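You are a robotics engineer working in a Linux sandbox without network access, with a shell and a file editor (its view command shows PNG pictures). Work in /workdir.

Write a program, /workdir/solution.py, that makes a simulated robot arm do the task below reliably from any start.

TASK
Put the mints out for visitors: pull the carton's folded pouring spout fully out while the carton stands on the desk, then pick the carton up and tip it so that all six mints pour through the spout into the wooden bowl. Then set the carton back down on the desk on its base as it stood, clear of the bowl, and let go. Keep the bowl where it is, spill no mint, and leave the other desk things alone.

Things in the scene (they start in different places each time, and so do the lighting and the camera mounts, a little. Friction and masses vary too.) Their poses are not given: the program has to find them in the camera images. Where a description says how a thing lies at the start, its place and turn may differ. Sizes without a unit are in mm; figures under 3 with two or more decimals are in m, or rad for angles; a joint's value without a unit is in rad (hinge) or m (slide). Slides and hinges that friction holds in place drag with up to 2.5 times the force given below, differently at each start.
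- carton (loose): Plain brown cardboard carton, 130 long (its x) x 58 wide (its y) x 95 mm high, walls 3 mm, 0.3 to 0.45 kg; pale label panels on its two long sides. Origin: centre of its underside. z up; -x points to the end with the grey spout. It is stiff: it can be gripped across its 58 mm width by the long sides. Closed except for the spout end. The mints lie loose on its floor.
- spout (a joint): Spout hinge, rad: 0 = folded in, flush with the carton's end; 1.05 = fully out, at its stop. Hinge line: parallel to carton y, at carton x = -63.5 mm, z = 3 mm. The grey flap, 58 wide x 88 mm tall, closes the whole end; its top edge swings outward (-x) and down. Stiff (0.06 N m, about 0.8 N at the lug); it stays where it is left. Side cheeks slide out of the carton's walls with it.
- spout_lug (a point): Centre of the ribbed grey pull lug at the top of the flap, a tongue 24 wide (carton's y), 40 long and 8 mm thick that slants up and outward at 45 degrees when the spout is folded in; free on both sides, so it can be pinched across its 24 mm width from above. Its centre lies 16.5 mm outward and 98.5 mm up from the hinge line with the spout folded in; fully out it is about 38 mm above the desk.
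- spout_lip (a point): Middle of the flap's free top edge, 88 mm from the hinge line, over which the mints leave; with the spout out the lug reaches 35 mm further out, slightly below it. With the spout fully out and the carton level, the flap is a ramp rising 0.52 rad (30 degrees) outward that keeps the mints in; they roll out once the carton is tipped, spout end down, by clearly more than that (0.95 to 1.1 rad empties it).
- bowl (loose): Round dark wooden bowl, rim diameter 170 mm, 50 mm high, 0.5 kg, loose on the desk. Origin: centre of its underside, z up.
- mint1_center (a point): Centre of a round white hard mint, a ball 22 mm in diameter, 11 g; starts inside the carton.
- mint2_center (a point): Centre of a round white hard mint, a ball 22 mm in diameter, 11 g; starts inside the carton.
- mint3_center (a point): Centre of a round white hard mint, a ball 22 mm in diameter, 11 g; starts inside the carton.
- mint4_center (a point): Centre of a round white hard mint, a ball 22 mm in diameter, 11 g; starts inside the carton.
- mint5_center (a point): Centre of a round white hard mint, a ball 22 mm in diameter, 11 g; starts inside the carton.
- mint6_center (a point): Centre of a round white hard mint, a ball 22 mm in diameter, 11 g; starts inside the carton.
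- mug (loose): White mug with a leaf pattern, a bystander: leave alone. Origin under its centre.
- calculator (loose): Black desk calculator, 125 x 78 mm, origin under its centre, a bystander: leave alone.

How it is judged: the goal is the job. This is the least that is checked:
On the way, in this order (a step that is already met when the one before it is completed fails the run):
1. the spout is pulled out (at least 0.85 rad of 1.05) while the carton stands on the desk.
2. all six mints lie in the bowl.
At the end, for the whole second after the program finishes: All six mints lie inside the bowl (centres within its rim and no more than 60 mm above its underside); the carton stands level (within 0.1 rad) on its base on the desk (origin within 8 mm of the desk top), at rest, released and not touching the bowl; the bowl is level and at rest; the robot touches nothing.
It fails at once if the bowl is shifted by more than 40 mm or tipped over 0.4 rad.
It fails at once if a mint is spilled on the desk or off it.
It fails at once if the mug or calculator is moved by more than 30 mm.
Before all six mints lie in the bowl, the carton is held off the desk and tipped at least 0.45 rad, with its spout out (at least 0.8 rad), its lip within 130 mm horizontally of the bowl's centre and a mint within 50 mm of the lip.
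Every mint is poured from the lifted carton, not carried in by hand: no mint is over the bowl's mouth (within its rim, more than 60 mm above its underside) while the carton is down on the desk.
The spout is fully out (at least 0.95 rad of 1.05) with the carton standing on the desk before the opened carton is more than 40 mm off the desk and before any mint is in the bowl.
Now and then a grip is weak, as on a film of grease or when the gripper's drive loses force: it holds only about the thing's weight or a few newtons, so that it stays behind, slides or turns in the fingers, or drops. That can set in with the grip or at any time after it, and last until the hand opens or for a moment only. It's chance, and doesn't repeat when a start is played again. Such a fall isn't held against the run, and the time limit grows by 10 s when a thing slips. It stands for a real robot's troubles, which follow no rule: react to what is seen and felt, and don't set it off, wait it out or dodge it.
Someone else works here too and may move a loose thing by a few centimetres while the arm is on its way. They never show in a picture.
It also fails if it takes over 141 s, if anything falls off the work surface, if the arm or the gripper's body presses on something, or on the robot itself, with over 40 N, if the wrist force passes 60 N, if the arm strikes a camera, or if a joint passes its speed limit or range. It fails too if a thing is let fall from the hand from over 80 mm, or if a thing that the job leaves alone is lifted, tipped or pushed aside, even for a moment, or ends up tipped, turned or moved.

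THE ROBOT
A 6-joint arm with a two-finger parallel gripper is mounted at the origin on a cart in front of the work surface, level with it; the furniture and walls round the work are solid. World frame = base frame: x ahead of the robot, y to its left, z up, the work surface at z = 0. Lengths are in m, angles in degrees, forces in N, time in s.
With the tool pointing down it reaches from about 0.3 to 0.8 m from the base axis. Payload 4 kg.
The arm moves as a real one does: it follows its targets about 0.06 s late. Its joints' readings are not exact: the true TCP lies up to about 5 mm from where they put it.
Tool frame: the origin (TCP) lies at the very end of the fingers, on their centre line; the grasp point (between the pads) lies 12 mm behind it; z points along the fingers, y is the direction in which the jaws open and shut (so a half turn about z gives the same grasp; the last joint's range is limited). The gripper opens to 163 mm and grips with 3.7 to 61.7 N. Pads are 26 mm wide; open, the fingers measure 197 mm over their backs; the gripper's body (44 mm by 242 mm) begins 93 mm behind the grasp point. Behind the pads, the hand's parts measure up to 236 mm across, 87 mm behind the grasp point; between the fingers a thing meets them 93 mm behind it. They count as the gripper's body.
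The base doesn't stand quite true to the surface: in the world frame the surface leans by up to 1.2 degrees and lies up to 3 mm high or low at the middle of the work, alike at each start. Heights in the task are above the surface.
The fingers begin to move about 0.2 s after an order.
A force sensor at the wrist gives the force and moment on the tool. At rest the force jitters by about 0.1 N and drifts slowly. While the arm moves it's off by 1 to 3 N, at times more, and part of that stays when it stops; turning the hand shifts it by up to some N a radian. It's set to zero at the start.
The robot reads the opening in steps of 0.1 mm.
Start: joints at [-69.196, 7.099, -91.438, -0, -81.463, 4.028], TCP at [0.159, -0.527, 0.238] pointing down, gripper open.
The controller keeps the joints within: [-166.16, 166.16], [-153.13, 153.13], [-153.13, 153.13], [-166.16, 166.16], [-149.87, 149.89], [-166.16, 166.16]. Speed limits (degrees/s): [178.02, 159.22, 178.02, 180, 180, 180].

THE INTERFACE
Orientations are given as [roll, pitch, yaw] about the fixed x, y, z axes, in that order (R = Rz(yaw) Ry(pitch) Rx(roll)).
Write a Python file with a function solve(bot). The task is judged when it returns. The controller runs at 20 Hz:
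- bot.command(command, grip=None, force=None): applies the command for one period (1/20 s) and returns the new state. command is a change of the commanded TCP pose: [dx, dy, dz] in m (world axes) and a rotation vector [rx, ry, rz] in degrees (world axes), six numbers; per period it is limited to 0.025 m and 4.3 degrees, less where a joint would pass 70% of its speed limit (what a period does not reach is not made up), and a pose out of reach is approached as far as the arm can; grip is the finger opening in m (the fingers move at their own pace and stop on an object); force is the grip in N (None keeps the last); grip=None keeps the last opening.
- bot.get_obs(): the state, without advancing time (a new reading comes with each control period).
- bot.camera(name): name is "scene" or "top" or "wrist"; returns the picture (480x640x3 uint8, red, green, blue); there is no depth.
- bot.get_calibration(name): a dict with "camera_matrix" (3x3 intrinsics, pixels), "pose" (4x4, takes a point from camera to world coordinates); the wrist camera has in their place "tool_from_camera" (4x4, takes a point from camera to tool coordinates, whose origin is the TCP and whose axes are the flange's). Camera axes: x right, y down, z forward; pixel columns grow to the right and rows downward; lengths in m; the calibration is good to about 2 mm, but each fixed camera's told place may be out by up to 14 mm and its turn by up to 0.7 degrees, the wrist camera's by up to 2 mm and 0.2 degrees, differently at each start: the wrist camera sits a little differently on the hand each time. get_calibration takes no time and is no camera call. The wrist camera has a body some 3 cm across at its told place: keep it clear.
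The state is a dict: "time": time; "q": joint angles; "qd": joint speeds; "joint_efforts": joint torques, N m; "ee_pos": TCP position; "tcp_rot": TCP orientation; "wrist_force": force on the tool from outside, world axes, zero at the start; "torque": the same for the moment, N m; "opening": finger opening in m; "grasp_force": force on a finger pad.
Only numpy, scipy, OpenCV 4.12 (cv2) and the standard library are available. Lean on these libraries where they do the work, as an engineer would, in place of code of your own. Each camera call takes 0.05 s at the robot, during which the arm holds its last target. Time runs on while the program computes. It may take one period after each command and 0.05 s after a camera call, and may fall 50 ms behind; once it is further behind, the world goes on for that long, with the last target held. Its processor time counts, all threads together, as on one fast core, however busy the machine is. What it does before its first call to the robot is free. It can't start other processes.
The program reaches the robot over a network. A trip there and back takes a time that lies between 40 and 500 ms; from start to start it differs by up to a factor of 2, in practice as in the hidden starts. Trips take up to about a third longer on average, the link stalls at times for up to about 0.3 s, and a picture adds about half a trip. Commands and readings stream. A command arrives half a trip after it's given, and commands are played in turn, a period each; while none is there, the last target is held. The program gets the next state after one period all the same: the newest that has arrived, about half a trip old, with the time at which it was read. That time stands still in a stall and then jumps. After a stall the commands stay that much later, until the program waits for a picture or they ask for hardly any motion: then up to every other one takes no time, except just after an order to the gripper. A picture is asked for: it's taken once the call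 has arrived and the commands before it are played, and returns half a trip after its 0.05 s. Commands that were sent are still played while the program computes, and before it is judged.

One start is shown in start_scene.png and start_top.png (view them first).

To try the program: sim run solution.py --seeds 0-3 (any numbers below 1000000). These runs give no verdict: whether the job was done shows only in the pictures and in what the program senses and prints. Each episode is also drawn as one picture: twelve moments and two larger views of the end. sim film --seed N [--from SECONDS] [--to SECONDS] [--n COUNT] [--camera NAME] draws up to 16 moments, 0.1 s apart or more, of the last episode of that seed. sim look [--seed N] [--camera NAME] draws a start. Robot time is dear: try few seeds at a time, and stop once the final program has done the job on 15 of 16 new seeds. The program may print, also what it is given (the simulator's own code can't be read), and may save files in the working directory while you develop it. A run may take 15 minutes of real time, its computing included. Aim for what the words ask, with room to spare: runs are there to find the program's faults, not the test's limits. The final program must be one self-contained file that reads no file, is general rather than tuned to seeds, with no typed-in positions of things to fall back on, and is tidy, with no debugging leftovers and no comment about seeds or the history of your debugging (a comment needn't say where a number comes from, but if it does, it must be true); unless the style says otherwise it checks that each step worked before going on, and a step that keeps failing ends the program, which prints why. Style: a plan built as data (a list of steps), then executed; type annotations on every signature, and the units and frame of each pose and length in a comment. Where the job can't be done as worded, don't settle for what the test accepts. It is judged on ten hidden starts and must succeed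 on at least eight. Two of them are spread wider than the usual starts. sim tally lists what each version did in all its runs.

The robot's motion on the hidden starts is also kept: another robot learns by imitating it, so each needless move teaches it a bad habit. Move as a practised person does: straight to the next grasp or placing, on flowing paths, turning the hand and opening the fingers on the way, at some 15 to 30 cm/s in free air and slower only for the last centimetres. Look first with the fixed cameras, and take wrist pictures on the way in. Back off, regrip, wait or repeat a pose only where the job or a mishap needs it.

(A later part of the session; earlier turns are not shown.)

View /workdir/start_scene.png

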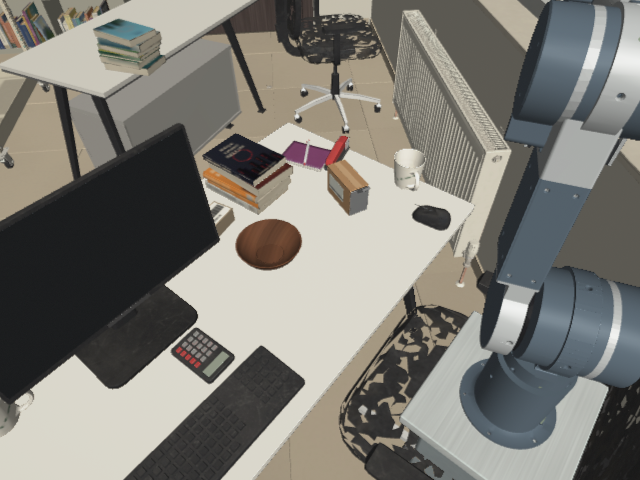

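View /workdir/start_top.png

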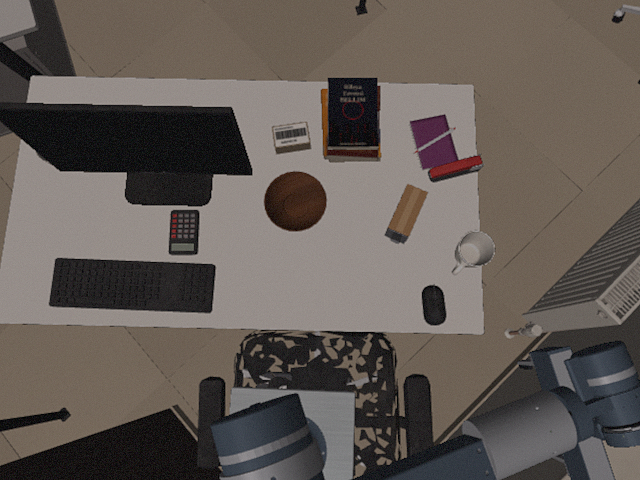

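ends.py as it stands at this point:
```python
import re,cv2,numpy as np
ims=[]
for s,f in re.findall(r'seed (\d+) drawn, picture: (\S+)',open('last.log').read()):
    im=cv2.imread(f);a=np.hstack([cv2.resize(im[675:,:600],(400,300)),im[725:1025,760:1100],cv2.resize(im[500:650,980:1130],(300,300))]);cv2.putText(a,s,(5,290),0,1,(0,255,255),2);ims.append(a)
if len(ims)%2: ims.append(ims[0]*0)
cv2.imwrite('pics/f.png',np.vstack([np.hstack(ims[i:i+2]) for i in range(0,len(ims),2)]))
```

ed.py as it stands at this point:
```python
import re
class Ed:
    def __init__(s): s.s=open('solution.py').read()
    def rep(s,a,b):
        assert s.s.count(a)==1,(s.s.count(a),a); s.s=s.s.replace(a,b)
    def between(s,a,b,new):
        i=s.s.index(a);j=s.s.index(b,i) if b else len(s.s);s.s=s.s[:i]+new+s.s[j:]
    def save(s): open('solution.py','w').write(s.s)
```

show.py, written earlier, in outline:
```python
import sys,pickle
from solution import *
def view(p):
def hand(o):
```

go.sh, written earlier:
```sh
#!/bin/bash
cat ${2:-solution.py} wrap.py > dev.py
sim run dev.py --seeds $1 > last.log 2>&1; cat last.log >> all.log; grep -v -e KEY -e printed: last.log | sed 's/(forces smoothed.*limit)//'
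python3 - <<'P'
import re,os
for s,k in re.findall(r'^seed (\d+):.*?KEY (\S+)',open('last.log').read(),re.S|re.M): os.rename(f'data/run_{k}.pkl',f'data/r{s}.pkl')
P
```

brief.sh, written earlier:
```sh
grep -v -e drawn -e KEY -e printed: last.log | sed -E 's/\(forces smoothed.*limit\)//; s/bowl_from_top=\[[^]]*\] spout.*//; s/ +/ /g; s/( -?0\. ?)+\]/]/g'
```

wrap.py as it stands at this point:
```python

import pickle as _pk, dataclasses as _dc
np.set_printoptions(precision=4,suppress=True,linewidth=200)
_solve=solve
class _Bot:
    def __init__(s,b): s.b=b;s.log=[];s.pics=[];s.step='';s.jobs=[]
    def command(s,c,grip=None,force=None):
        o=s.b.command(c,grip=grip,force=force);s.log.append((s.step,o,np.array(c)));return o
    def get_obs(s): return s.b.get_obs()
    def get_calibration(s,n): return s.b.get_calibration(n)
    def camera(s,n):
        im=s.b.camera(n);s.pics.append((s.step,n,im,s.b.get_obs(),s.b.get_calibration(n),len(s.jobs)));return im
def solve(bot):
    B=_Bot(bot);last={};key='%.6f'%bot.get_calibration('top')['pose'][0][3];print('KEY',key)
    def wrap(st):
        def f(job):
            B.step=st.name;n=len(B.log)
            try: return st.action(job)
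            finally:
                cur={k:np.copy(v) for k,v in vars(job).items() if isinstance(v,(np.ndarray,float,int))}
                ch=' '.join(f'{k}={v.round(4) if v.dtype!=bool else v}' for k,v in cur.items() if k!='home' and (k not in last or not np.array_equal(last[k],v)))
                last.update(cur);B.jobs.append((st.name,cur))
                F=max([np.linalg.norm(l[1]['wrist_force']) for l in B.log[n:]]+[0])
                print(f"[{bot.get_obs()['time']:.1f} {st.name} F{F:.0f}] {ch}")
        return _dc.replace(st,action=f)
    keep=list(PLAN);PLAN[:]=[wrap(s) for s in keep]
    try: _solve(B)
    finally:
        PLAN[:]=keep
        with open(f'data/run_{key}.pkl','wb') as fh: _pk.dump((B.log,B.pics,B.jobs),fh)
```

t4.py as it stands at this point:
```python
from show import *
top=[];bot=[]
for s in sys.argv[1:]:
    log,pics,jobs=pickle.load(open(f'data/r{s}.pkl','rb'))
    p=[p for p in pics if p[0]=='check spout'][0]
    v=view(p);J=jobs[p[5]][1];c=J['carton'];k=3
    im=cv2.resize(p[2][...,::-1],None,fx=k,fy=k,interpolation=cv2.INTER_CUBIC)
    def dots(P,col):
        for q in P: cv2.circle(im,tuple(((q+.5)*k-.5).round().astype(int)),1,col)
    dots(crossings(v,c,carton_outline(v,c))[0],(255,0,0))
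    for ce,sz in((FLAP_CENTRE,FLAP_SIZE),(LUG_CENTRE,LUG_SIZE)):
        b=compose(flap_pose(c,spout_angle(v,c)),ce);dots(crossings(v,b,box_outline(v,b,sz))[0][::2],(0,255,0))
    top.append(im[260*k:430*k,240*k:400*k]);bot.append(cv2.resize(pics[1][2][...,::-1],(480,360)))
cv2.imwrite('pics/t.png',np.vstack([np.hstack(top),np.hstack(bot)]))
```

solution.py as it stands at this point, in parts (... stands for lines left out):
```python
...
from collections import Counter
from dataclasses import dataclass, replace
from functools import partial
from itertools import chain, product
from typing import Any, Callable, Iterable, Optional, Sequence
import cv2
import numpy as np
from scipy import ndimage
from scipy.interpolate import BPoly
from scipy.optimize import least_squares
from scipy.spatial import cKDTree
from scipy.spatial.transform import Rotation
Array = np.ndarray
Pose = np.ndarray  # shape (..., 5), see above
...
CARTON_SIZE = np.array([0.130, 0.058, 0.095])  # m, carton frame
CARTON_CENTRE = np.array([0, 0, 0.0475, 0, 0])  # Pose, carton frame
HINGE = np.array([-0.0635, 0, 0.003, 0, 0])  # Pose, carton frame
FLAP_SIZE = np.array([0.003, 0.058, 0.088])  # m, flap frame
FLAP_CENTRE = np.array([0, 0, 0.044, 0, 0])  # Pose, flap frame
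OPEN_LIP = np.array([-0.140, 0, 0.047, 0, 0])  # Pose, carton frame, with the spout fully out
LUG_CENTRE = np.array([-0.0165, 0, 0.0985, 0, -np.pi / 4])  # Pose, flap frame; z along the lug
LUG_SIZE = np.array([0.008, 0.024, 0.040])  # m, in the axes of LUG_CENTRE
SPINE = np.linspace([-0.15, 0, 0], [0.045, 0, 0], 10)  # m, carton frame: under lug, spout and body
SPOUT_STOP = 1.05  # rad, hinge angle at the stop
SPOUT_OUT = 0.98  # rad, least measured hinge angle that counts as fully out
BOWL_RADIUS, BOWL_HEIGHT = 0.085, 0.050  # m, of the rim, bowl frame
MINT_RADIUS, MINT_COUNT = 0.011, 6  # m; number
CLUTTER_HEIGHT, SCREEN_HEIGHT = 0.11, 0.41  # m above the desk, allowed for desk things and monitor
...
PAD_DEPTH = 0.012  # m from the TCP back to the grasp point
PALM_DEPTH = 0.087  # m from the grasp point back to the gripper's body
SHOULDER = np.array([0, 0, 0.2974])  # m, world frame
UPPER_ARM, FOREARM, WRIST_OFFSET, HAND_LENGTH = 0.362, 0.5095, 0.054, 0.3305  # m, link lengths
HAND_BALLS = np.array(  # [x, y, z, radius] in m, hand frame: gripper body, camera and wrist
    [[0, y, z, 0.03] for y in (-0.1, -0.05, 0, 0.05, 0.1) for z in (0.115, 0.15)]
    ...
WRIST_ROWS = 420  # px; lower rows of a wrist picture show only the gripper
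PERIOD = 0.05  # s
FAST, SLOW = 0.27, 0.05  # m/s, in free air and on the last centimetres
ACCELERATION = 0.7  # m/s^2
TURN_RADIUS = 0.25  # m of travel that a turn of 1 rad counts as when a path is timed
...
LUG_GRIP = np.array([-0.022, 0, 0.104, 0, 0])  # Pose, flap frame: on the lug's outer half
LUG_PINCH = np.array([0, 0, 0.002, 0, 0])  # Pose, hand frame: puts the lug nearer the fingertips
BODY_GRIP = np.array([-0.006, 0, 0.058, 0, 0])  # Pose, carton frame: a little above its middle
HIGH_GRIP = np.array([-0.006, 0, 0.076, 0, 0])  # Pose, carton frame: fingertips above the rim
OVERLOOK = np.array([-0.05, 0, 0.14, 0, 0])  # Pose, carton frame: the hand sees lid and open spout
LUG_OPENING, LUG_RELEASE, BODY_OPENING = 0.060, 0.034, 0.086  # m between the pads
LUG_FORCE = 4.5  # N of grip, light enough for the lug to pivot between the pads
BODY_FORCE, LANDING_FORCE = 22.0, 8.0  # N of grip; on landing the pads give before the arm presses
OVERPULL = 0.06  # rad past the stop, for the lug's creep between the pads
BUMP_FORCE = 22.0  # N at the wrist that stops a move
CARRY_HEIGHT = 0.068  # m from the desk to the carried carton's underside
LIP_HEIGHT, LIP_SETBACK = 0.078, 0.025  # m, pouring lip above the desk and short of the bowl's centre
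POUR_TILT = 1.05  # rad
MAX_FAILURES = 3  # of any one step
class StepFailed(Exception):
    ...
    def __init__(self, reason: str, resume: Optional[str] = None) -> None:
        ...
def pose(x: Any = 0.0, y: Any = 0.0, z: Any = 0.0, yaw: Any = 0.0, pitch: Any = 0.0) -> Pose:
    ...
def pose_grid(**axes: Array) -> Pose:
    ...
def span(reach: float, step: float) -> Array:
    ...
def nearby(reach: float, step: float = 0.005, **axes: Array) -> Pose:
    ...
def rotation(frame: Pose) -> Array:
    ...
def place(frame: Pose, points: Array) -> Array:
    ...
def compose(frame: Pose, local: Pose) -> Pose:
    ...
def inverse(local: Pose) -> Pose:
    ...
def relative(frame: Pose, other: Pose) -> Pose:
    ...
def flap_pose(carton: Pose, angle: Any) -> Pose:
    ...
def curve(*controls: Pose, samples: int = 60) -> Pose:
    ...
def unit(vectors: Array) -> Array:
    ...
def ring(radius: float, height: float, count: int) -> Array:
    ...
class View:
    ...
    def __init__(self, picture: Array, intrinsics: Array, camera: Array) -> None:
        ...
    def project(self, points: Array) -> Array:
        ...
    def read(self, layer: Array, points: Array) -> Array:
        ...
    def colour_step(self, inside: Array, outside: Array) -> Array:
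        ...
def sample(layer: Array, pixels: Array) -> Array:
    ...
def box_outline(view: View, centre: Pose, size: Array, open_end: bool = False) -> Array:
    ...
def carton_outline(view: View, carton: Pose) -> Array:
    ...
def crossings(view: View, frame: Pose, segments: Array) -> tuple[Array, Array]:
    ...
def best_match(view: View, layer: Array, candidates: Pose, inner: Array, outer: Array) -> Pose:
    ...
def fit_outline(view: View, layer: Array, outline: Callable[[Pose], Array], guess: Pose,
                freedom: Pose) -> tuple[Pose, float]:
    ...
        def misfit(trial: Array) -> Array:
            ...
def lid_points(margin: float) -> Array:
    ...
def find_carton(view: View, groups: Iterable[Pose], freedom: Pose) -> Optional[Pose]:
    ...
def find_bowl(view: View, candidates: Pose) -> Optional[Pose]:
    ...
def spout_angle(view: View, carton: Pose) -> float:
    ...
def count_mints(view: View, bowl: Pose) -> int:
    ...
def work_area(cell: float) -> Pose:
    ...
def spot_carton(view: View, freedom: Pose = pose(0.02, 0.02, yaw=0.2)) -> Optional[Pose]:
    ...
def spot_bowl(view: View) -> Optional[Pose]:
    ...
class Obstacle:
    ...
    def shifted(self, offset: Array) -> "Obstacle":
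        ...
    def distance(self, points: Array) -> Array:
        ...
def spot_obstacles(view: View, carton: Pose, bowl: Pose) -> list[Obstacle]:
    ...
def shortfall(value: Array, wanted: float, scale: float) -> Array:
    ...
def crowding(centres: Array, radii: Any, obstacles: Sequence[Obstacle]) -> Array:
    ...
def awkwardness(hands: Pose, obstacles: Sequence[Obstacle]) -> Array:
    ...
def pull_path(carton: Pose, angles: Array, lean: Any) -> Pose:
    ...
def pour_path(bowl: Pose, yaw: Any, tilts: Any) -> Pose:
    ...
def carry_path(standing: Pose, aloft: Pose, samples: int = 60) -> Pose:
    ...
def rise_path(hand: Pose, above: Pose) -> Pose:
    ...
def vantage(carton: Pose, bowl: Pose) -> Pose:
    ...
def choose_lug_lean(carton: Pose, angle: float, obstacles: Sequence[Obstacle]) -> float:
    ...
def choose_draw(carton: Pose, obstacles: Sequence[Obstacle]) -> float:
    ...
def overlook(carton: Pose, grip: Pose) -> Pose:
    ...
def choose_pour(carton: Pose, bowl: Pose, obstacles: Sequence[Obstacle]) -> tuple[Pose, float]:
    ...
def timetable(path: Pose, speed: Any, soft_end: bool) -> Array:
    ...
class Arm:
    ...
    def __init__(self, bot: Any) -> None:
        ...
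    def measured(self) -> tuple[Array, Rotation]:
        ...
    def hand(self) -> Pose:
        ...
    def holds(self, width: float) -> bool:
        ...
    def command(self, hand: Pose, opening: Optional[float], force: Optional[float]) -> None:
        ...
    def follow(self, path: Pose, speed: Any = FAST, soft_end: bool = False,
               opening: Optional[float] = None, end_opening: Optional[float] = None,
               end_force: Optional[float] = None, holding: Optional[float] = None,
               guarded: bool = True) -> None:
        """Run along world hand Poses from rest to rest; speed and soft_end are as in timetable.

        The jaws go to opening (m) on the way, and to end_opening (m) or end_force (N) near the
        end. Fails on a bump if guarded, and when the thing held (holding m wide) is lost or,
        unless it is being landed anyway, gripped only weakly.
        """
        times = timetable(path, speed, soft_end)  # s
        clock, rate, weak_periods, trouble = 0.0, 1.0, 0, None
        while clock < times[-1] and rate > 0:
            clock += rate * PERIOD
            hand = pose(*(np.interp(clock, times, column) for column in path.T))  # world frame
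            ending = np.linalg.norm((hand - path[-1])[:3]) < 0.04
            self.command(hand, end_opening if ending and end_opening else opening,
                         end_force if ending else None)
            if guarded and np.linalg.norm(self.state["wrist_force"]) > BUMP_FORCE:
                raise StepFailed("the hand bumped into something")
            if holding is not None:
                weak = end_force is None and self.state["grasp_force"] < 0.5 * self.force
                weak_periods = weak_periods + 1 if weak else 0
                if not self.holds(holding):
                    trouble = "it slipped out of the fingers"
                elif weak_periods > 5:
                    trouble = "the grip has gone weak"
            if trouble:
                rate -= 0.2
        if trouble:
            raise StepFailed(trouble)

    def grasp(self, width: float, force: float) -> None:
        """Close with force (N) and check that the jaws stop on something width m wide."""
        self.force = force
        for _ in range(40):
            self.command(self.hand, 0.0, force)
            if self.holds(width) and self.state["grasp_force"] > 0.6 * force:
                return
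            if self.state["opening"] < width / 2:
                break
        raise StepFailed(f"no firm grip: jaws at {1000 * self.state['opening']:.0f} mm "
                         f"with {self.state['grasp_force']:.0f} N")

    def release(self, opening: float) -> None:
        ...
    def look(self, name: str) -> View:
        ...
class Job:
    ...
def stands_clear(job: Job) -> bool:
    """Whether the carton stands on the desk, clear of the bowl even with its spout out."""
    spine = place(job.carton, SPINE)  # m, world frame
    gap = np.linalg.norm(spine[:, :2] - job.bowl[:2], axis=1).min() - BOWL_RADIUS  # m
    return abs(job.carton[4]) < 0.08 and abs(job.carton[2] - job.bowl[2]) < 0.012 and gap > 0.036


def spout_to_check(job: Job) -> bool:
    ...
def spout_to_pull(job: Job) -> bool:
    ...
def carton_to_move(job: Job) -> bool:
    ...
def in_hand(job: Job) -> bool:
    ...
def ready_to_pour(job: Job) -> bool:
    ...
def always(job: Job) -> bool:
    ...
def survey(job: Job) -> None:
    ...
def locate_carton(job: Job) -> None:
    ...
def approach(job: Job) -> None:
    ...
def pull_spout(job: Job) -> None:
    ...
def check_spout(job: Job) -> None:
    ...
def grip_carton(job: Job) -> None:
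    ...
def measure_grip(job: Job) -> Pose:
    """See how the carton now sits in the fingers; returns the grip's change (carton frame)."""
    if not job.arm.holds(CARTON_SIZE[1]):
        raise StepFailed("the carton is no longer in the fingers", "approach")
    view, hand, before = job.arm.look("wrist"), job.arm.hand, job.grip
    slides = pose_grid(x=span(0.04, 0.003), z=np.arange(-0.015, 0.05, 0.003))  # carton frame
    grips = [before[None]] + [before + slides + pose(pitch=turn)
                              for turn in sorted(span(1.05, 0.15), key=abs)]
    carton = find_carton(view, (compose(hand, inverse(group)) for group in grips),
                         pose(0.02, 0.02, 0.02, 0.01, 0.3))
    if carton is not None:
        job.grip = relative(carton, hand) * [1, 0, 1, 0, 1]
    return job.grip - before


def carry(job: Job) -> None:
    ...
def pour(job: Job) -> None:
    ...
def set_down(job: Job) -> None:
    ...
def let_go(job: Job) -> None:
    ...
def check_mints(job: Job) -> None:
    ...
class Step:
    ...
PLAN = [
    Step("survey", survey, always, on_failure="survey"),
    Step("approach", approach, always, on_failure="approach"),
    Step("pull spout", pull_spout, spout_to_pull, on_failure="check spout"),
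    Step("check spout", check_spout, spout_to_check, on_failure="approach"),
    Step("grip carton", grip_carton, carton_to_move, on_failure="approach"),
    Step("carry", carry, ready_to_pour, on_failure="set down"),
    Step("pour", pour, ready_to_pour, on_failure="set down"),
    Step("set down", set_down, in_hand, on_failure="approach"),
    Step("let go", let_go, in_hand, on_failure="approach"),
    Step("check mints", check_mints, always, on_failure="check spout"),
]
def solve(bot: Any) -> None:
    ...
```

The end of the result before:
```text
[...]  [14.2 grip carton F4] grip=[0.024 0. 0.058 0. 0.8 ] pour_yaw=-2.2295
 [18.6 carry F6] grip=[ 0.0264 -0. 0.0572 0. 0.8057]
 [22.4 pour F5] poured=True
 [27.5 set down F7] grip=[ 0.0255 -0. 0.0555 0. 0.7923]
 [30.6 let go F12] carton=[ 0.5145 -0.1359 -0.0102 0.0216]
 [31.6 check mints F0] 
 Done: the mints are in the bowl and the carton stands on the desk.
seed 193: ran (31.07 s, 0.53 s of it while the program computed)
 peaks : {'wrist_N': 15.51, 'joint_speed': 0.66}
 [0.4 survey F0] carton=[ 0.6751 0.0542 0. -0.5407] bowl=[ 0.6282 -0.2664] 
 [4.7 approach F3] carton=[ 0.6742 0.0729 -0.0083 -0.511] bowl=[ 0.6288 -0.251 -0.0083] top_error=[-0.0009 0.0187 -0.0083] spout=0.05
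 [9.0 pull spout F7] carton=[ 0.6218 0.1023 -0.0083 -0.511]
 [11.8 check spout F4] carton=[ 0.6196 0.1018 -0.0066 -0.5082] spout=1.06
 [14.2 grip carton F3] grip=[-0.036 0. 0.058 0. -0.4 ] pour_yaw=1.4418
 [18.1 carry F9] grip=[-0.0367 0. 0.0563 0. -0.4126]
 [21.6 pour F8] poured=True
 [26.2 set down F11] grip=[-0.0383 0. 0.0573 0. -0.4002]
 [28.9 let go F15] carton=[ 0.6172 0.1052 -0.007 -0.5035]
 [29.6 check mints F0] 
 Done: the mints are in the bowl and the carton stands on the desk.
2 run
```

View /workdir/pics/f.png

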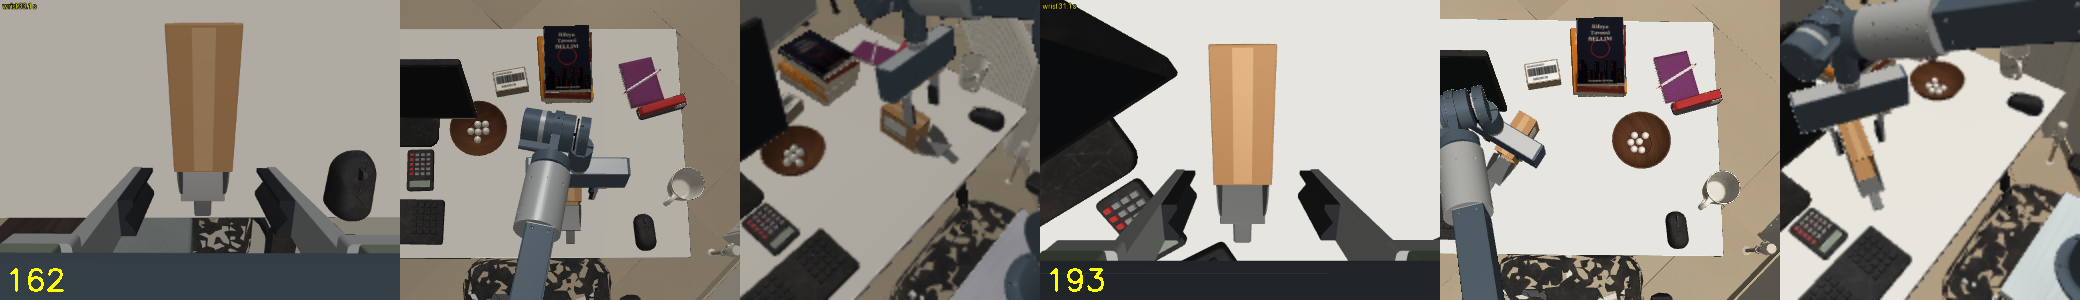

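```bash
cd /workdir; python3 - <<'E'
t=open('wrap.py').read()
t=t.replace("        o=s.b.command(c,grip=grip,force=force);","""        F=globals().get('FAULT');fake=False
        if F:
            s.n=getattr(s,'n',0)
            if s.step==F[0] or s.n>0: s.n+=1
            if s.n>F[1] and grip: s.n=10**6
            if F[1]<s.n<=F[1]+F[2]:
                fake=F[4]
                if F[3]=='weak': force=3.7
                else: grip=F[3]
            elif s.n==F[1]+F[2]+1: grip=0.0;force=4.5 if F[0]=='pull spout' else 22.
        o=s.b.command(c,grip=grip,force=force)
        if fake: o=dict(o,grasp_force=22.)
        """)
open('wrap.py','w').write(t)
E
cat > fault.sh <<'E'
(cat solution.py; echo "FAULT=$2") > faulty.py; echo "== $2"; ./go.sh $1 faulty.py >/dev/null; sh brief.sh | grep -v -e survey | cut -c1-150; cat last.log >> faults.log
E
rm -f faults.log
sh fault.sh 2 "('pull spout',58,8,0.032,True)"
sh fault.sh 4 "('carry',0,18,0.061,True)"
sh fault.sh 5 "('carry',18,10,0.062,True)"
sh fault.sh 7 "('pour',5,1000,'weak',True)"
sh fault.sh 10 "('set down',42,10,0.062,True)"
sh fault.sh 11 "('carry',8,1000,'weak',False)"
cp faults.log last.log; python3 ends.py
```

View /workdir/pics/f.png

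```text
== ('pull spout',58,8,0.032,True)
seed 2: ran (35.2 s, 0.69 s of it while the program computed)
 peaks : {'wrist_N': 11.48, 'joint_speed': 0.43}
 [4.3 approach F3] carton=[ 0.5189 -0.1753 -0.0046 0.2118] bowl=[ 0.6021 0.0633 -0.0046] top_error=[-0.0155 0.001 -0.0046] spout=0.03
 [7.8 pull spout F4] 
 [10.1 check spout F4] carton=[ 0.5163 -0.1773 -0.0038 0.2119] spout=0.82
 'check spout' failed: the spout is out by only 0.82 rad
 [12.9 pull spout F4] 
 [16.0 check spout F4] carton=[ 0.5157 -0.1777 -0.0043 0.2122] spout=1.06
 [18.4 grip carton F4] grip=[-0.006 0. 0.058 0. 0.6 ] pour_yaw=-1.4378
 [22.0 carry F6] grip=[-0.0048 0. 0.0554 0. 0.6046]
 [25.7 pour F5] poured=True
 [29.9 set down F6] grip=[-0.0049 0. 0.0558 0. 0.5986]
 [32.8 let go F13] carton=[ 0.5167 -0.1783 -0.0068 0.2133]
 [33.6 check mints F0] 
 Done: the mints are in the bowl and the carton stands on the desk.
1 run
== ('carry',0,18,0.061,True)
seed 4: ran (38.99 s, 1.04 s of it while the program computed)
 peaks : {'wrist_N': 14.04, 'joint_speed': 0.46}
 [4.9 approach F4] carton=[ 0.5829 0.0669 -0.0093 -0.1139] bowl=[ 0.5533 -0.2671 -0.0093] top_error=[ 0.0075 0.0011 -0.0093] spout=0.1
 [8.5 pull spout F4] 
 [11.6 check spout F5] carton=[ 0.5843 0.0652 -0.0089 -0.1101] spout=1.05
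 [13.8 grip carton F3] grip=[-0.006 0. 0.058] pour_yaw=1.0899
 [15.2 carry F5] 
 'carry' failed: the grip has gone weak
 [16.4 set down F3] 
 'set down' failed: it slipped out of the fingers
 [18.5 approach F3] carton=[ 0.5767 0.0647 -0.0129 -0.1138] bowl=[ 0.551 -0.2669 -0.0093] spout=1.08
 [21.1 check spout F4] carton=[ 0.5795 0.0649 -0.0076 -0.1152] spout=1.05
 [23.2 grip carton F5] pour_yaw=1.0848
 [26.4 carry F7] grip=[-0.004 0. 0.0567 0. -0.001 ]
 [29.9 pour F6] poured=True
 [33.8 set down F7] carton=[ 0.5843 0.0652 -0.0089 -0.1101] grip=[-0.0052 0. 0.0573 0. 0.0004]
 [36.6 let go F15] carton=[ 0.5841 0.0665 -0.0121 -0.1066]
 [37.3 check mints F0] 
 Done: the mints are in the bowl and the carton stands on the desk.
1 run
== ('carry',18,10,0.062,True)
seed 5: ran (37.82 s, 1.15 s of it while the program computed)
 peaks : {'wrist_N': 7.07, 'joint_speed': 0.4}
 [4.2 approach F4] carton=[ 0.6312 -0.2631 -0.0049 0.0087] bowl=[ 0.5774 -0.0029 -0.0049] top_error=[ 0.0037 0.006 -0.0049] spout=0.08
 [7.6 pull spout F5] 
 [10.6 check spout F5] carton=[ 0.6302 -0.2627 -0.0035 0.0132] spout=1.06
 [12.8 grip carton F3] grip=[-0.006 0. 0.058 0. 0.3 ] pour_yaw=-1.1868
 [15.0 carry F8] 
 'carry' failed: the grip has gone weak
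 [16.4 set down F1] 
 'set down' failed: it slipped out of the fingers
 [18.6 approach F3] carton=[ 0.6298 -0.2111 -0.0129 -0.5785] bowl=[ 0.5751 -0.0044 -0.0049] spout=1.07
 [20.9 check spout F3] carton=[ 0.631 -0.2103 -0.0045 -0.5765] spout=1.05
 [23.1 grip carton F13] pour_yaw=-1.1765
 [25.3 carry F8] grip=[-0.006 0. 0.0553 0. 0.309 ]
 [29.0 pour F6] poured=True
 [32.9 set down F8] carton=[ 0.6302 -0.2627 -0.0035 0.0132] grip=[-0.0052 0. 0.0578 0. 0.3051]
 [35.4 let go F7] carton=[ 0.6283 -0.2634 -0.0111 0.0123]
 [36.3 check mints F0] 
 Done: the mints are in the bowl and the carton stands on the desk.
1 run
== ('pour',5,1000,'weak',True)
seed 7: ran (27.95 s, 0.78 s of it while the program computed)
 peaks : {'wrist_N': 6.57, 'joint_speed': 0.45}
 [4.4 approach F4] carton=[ 0.6301 -0.1955 -0.0051 0.4697] bowl=[ 0.6415 0.0075 -0.0051] top_error=[-0.0037 0.0056 -0.0051] spout=0.09
 [7.7 pull spout F4] 
 [10.4 check spout F6] carton=[ 0.6285 -0.1962 -0.0032 0.4714] spout=1.05
 [12.7 grip carton F5] grip=[-0.006 0. 0.058 0. 0.4 ] pour_yaw=-1.3286
 [16.0 carry F7] grip=[-0.0053 -0. 0.055 0. 0.4029]
 [19.5 pour F6] poured=True
 [23.5 set down F7] grip=[-0.0024 -0. 0.0619 0. -0.2059]
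 [25.9 let go F5] carton=[ 0.6279 -0.1956 -0.0042 0.4758]
 [26.4 check mints F0] 
 Done: the mints are in the bowl and the carton stands on the desk.
1 run
== ('set down',42,10,0.062,True)
seed 10: stopped at 23.52 s: the force at the wrist passed 60 N (23.52 s, 0.53 s of it while the program computed)
 peaks : {'wrist_N': 80.83, 'joint_speed': 0.44}
 [4.4 approach F3] carton=[ 0.6232 0.0346 -0.0084 -0.0371] bowl=[ 0.6098 -0.2888 -0.0084] top_error=[-0.0019 0.0035 -0.0084] spout=0.06
 [8.0 pull spout F5] 
 [10.8 check spout F5] carton=[ 0.6226 0.0325 -0.0079 -0.0424] spout=1.05
 [13.1 grip carton F3] grip=[-0.006 0. 0.058 0. -0.1 ] pour_yaw=1.3076
 [16.1 carry F8] grip=[-0.0052 -0. 0.0552 0. -0.097 ]
 [19.7 pour F6] poured=True
1 run
== ('carry',8,1000,'weak',False)
seed 11: ran (40.29 s, 0.97 s of it while the program computed)
 peaks : {'wrist_N': 10.03, 'joint_speed': 0.49}
 [4.6 approach F5] carton=[ 0.6008 -0.1632 -0.0081 -0.3029] bowl=[ 0.5994 0.0533 -0.0081] top_error=[ 0.0139 0.0042 -0.0081] spout=0.08
 [8.0 pull spout F3] 
 [11.2 check spout F3] carton=[ 0.6005 -0.1659 -0.0043 -0.3028] spout=1.05
 [13.7 grip carton F5] grip=[-0.006 0. 0.058 0. 0.5 ] pour_yaw=-1.5028
 [15.1 carry F7] 
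 'carry' failed: the grip has gone weak
 [17.9 set down F6] grip=[-0.0056 0. 0.0556 0. 0.478 ]
 [20.7 let go F7] carton=[ 0.6004 -0.1671 -0.0085 -0.3011]
 [20.7 check mints F0] 
 'check mints' failed: the mints are still to be poured
 [22.2 check spout F1] carton=[ 0.5988 -0.1676 -0.0075 -0.3016] spout=1.04
 [24.5 grip carton F5] grip=[-0.006 0. 0.058 0. 0.5 ] pour_yaw=-1.5016
 [27.6 carry F7] grip=[-0.0079 0. 0.0514 0. 0.5051]
 [31.3 pour F5] poured=True
 [35.5 set down F6] carton=[ 0.6005 -0.1659 -0.0043 -0.3028] grip=[-0.0075 0. 0.053 0. 0.506 ]
 [38.7 let go F10] carton=[ 0.602 -0.1673 -0.004 -0.2974]
 [38.7 check mints F0] 
 Done: the mints are in the bowl and the carton stands on the desk.
1 run
```

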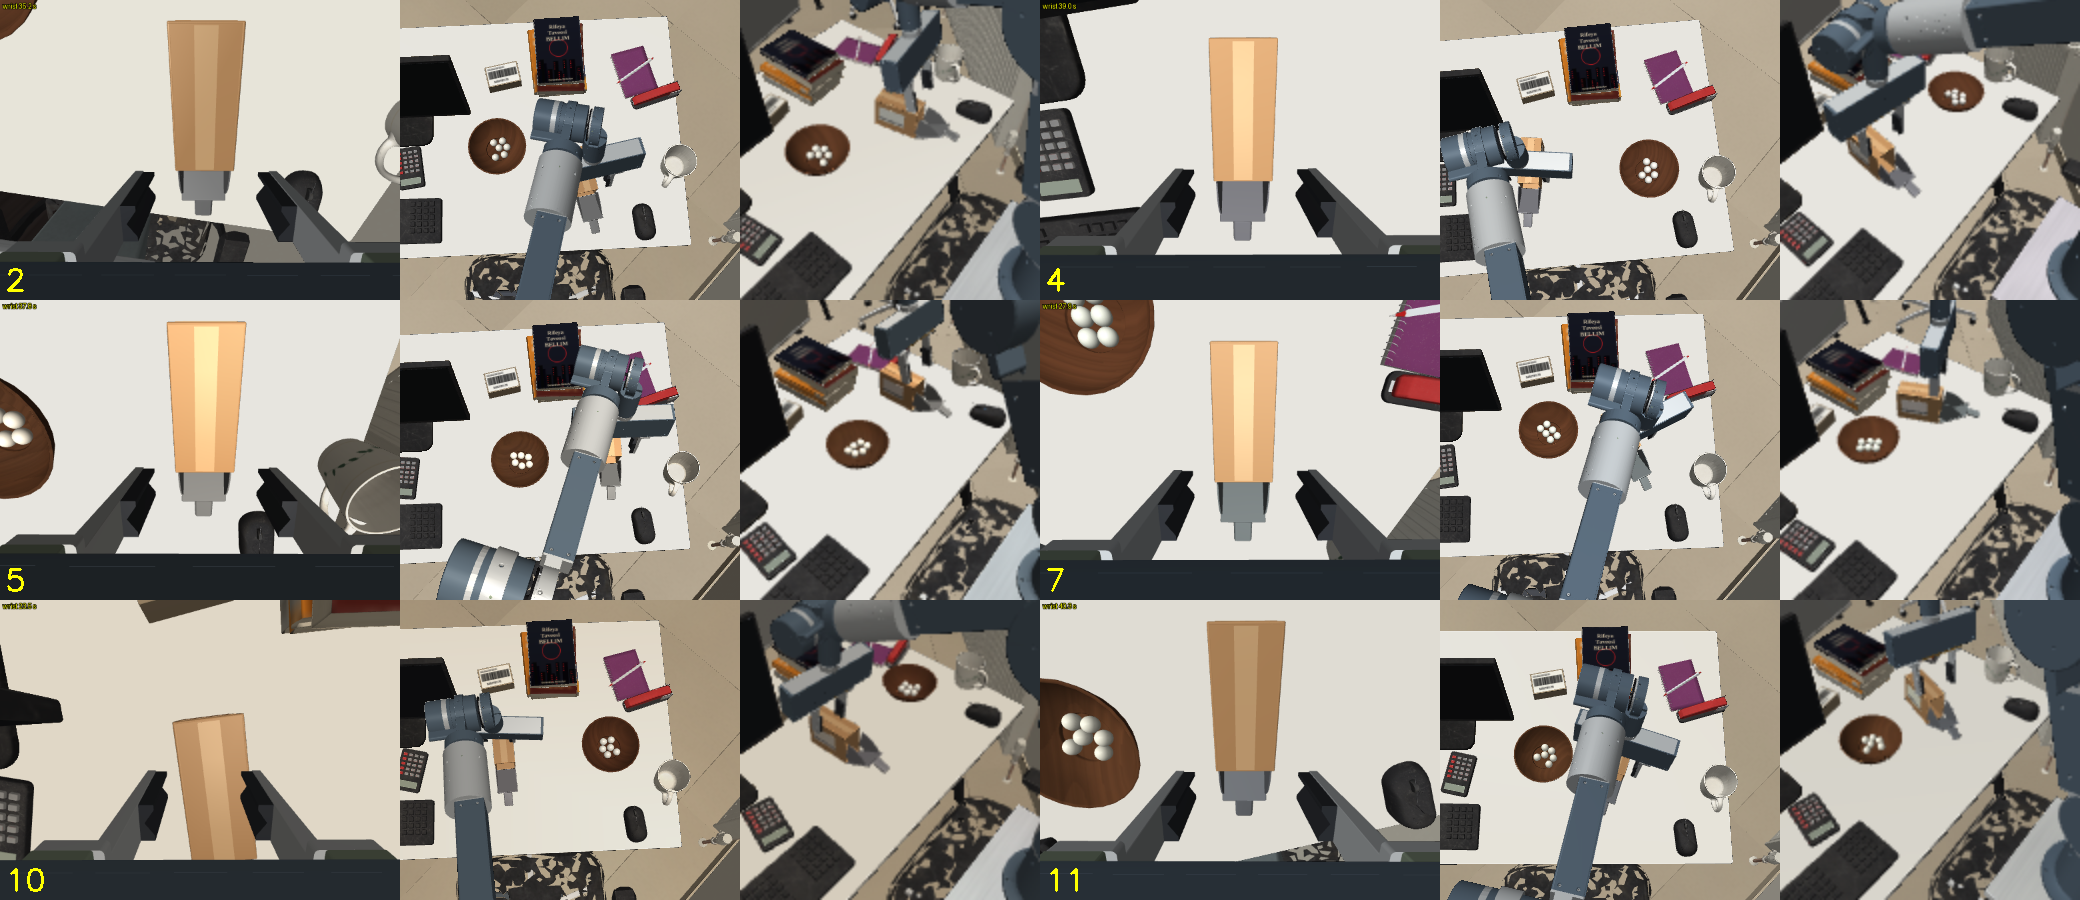

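```bash
cd /workdir; python3 - <<'E'
from ed import Ed
e=Ed()
e.between("        clock, rate, weak_periods, trouble","    def grasp(",'''        clock, rate, weak_periods = 0.0, 1.0, 0
        while clock < times[-1] and rate > 0:
            clock += rate * PERIOD
            hand = pose(*(np.interp(clock, times, column) for column in path.T))  # world frame
            ending = np.linalg.norm((hand - path[-1])[:3]) < 0.04
            self.command(hand, end_opening if ending and end_opening else opening,
                         end_force if ending else None)
            if guarded and np.linalg.norm(self.state["wrist_force"]) > BUMP_FORCE:
                raise StepFailed("the hand bumped into something")
            if holding and not self.holds(holding):
                raise StepFailed("it slipped out of the fingers")
            weak = holding and not end_force and self.state["grasp_force"] < 0.5 * self.force
            weak_periods = weak_periods + 1 if weak else 0
            if weak_periods > 5 or rate < 1:
                rate -= 0.2  # brake gently, so as not to shake the thing loose
        if rate < 1:
            raise StepFailed("the grip has gone weak")

''')
e.rep('''    if not job.arm.holds(CARTON_SIZE[1]):
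        raise StepFailed("the carton is no longer in the fingers", "approach")
    view, hand, before = job.arm.look("wrist"), job.arm.hand, job.grip
''','''    view, hand, before = job.arm.look("wrist"), job.arm.hand, job.grip
    if not job.arm.holds(CARTON_SIZE[1]):
        raise StepFailed("the carton is no longer in the fingers", "approach")
''')
e.rep("job.bowl[2]) < 0.012","job.bowl[2]) < 0.02")
e.save()
E
cat > t11.py <<'E'
from show import *
np.set_printoptions(precision=4,suppress=True,linewidth=200)
for s in (2,4,5,11,162,193,100,176,199,8,16,18):
    log,pics,jobs=pickle.load(open(f'data/r{s}.pkl','rb'))
    L=[o for st,o,c in log if st=='let go' and o['grasp_force']>3][-1]
    print(s,'Fz before release',L['wrist_force'][2].round(1),[(p[0][:5],round(float(abs(p[3]['qd']).max()),1)) for p in pics if p[1]=='wrist'])
E
python3 t11.py; rm -f faults.log
sh fault.sh 12 "('pour',0,4,0.062,True)"
sh fault.sh 14 "('set down',4,4,0.062,True)"
sh fault.sh 22 "('set down',26,4,0.062,True)"
cp faults.log last.log; python3 ends.py
```

View /workdir/pics/f.png

```text
2 Fz before release 10.1 [('appro', 0.1), ('check', 0.4), ('check', 0.2), ('carry', 0.1), ('set d', 0.2), ('let g', 0.2)]
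4 Fz before release 13.6 [('appro', 0.1), ('check', 0.5), ('set d', 0.6), ('appro', 0.2), ('check', 0.4), ('carry', 0.3), ('set d', 0.4), ('let g', 0.2)]
5 Fz before release -4.2 [('appro', 0.4), ('check', 0.3), ('set d', 0.3), ('appro', 0.7), ('check', 0.6), ('carry', 0.3), ('set d', 0.2), ('let g', 0.3)]
11 Fz before release 9.7 [('appro', 0.0), ('check', 0.2), ('set d', 0.4), ('let g', 0.6), ('check', 0.2), ('carry', 0.1), ('set d', 0.2), ('let g', 0.8)]
162 Fz before release 11.4 [('appro', 0.1), ('check', 0.3), ('carry', 0.3), ('set d', 0.5), ('let g', 0.3)]
193 Fz before release 13.8 [('appro', 0.6), ('check', 0.1), ('carry', 0.2), ('set d', 0.3), ('let g', 0.2)]
100 Fz before release 13.8 [('appro', 0.5), ('check', 0.3), ('carry', 0.5), ('set d', 0.6), ('let g', 0.3)]
176 Fz before release -0.7 [('appro', 0.1), ('check', 0.3), ('carry', 0.4), ('set d', 0.3), ('let g', 0.1)]
199 Fz before release 15.7 [('appro', 0.1), ('check', 0.3), ('carry', 0.4), ('set d', 0.2), ('let g', 0.3)]
8 Fz before release 1.7 [('appro', 0.1), ('check', 0.6), ('carry', 0.2), ('set d', 0.6), ('let g', 0.1)]
16 Fz before release -3.8 [('appro', 0.1), ('check', 0.3), ('carry', 0.2), ('set d', 0.3), ('let g', 0.3)]
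18 Fz before release 8.8 [('appro', 0.1), ('check', 0.4), ('carry', 0.5), ('set d', 0.5), ('let g', 0.2)]
== ('pour',0,4,0.062,True)
seed 12: ran (52.74 s, 1.44 s of it while the program computed)
 peaks : {'wrist_N': 6.01, 'joint_speed': 0.45}
 [4.0 approach F3] carton=[ 0.5273 -0.1931 -0.0039 0.0244] bowl=[ 0.6051 0.0675 -0.0039] top_error=[ 0.0014 -0.0039 -0.0039] spout=0.09
 [7.3 pull spout F6] 
 [10.3 check spout F4] carton=[ 0.5261 -0.1936 -0.0029 0.0238] spout=1.06
 [12.6 grip carton F3] grip=[-0.006 0. 0.058 0. 0.6 ] pour_yaw=-1.4762
 [15.8 carry F7] grip=[-0.0049 -0. 0.0563 0. 0.605 ]
 [17.4 pour F5] 
 'pour' failed: it slipped out of the fingers
 [18.1 set down F1] 
 'set down' failed: the carton is no longer in the fingers
 [20.0 approach F2] carton=[ 0.6223 -0.1277 -0.0053 -1.5326] bowl=[ 0.6054 0.0668 -0.0039] spout=0.34
 [22.5 grip carton F8] grip=[-0.006 0. 0.058 0. 0.5 ] pour_yaw=-1.5326
 [25.9 set down F7] carton=[ 0.5261 -0.1936 -0.0029 0.0238] grip=[-0.0018 0. 0.0485 0. 0.4121]
 [28.3 let go F6] carton=[ 0.5255 -0.1927 -0.0087 0.0308]
 [28.3 check mints F0] 
 'check mints' failed: the mints are still to be poured
 [29.6 check spout F1] carton=[ 0.5262 -0.1927 -0.0042 0.0295] spout=0.96
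 'check spout' failed: the spout is out by only 0.96 rad
 [32.0 pull spout F3] 
 [34.9 check spout F4] carton=[ 0.5276 -0.193 -0.0034 0.0282] spout=1.05
 [37.3 grip carton F3] grip=[-0.006 0. 0.058 0. 0.6 ] pour_yaw=-1.4718
 [40.5 carry F7] grip=[-0.005 0. 0.0558 0. 0.6029]
 [44.0 pour F6] poured=True
 [48.0 set down F5] carton=[ 0.5261 -0.1936 -0.0029 0.0238] grip=[-0.0053 -0. 0.0564 0. 0.6032]
 [50.5 let go F5] carton=[ 0.5255 -0.1936 -0.0088 0.023]
 [51.2 check mints F0] 
 Done: the mints are in the bowl and the carton stands on the desk.
1 run
== ('set down',4,4,0.062,True)
seed 14: ran (27.2 s, 0.78 s of it while the program computed)
 peaks : {'wrist_N': 7.57, 'joint_speed': 0.44}
 [4.4 approach F3] carton=[ 0.514 -0.2189 -0.0066 -0.0061] bowl=[ 0.5836 0.0886 -0.0066] top_error=[ 0.0004 -0.0099 -0.0066] spout=0.04
 [7.8 pull spout F6] 
 [11.2 check spout F9] carton=[ 0.5109 -0.2198 -0.0038 -0.0071] spout=1.04
 [13.5 grip carton F3] grip=[-0.006 0. 0.058 0. 0.5 ] pour_yaw=-1.6571
 [17.2 carry F6] grip=[-0.005 0. 0.0557 0. 0.5074]
 [20.9 pour F6] poured=True
 [23.2 set down F5] grip=[-0.0042 0. 0.0564 0. 0.5038]
 'set down' failed: it slipped out of the fingers
 [25.6 approach F3] carton=[ 0.6029 -0.0872 -0.0106 -2.3564] bowl=[ 0.5825 0.0869 -0.0066]
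 [25.6 check mints F0] 
 Done: the mints are in the bowl and the carton stands on the desk.
1 run
== ('set down',26,4,0.062,True)
seed 22: ran (25.64 s, 0.74 s of it while the program computed)
 peaks : {'wrist_N': 6.08, 'joint_speed': 0.44}
 [4.2 approach F3] carton=[ 0.5787 0.0162 -0.0077 -0.2552] bowl=[ 0.596 -0.276 -0.0077] top_error=[ 0.0008 0.0132 -0.0077] spout=0.06
 [7.7 pull spout F6] 
 [10.5 check spout F5] carton=[ 0.5776 0.0148 -0.0069 -0.2568] spout=1.06
 [12.5 grip carton F3] grip=[-0.006 0. 0.058 0. 0.1 ] pour_yaw=1.2432
 [15.7 carry F7] grip=[-0.0052 0. 0.0558 0. 0.1069]
 [19.2 pour F6] poured=True
 [22.1 set down F6] grip=[-0.0044 0. 0.0567 0. 0.1072]
 'set down' failed: it slipped out of the fingers
 [24.1 approach F2] carton=[ 0.6434 -0.0561 -0.0142 0.726] bowl=[ 0.5927 -0.2764 -0.0077]
 [24.1 check mints F0] 
 Done: the mints are in the bowl and the carton stands on the desk.
1 run
```

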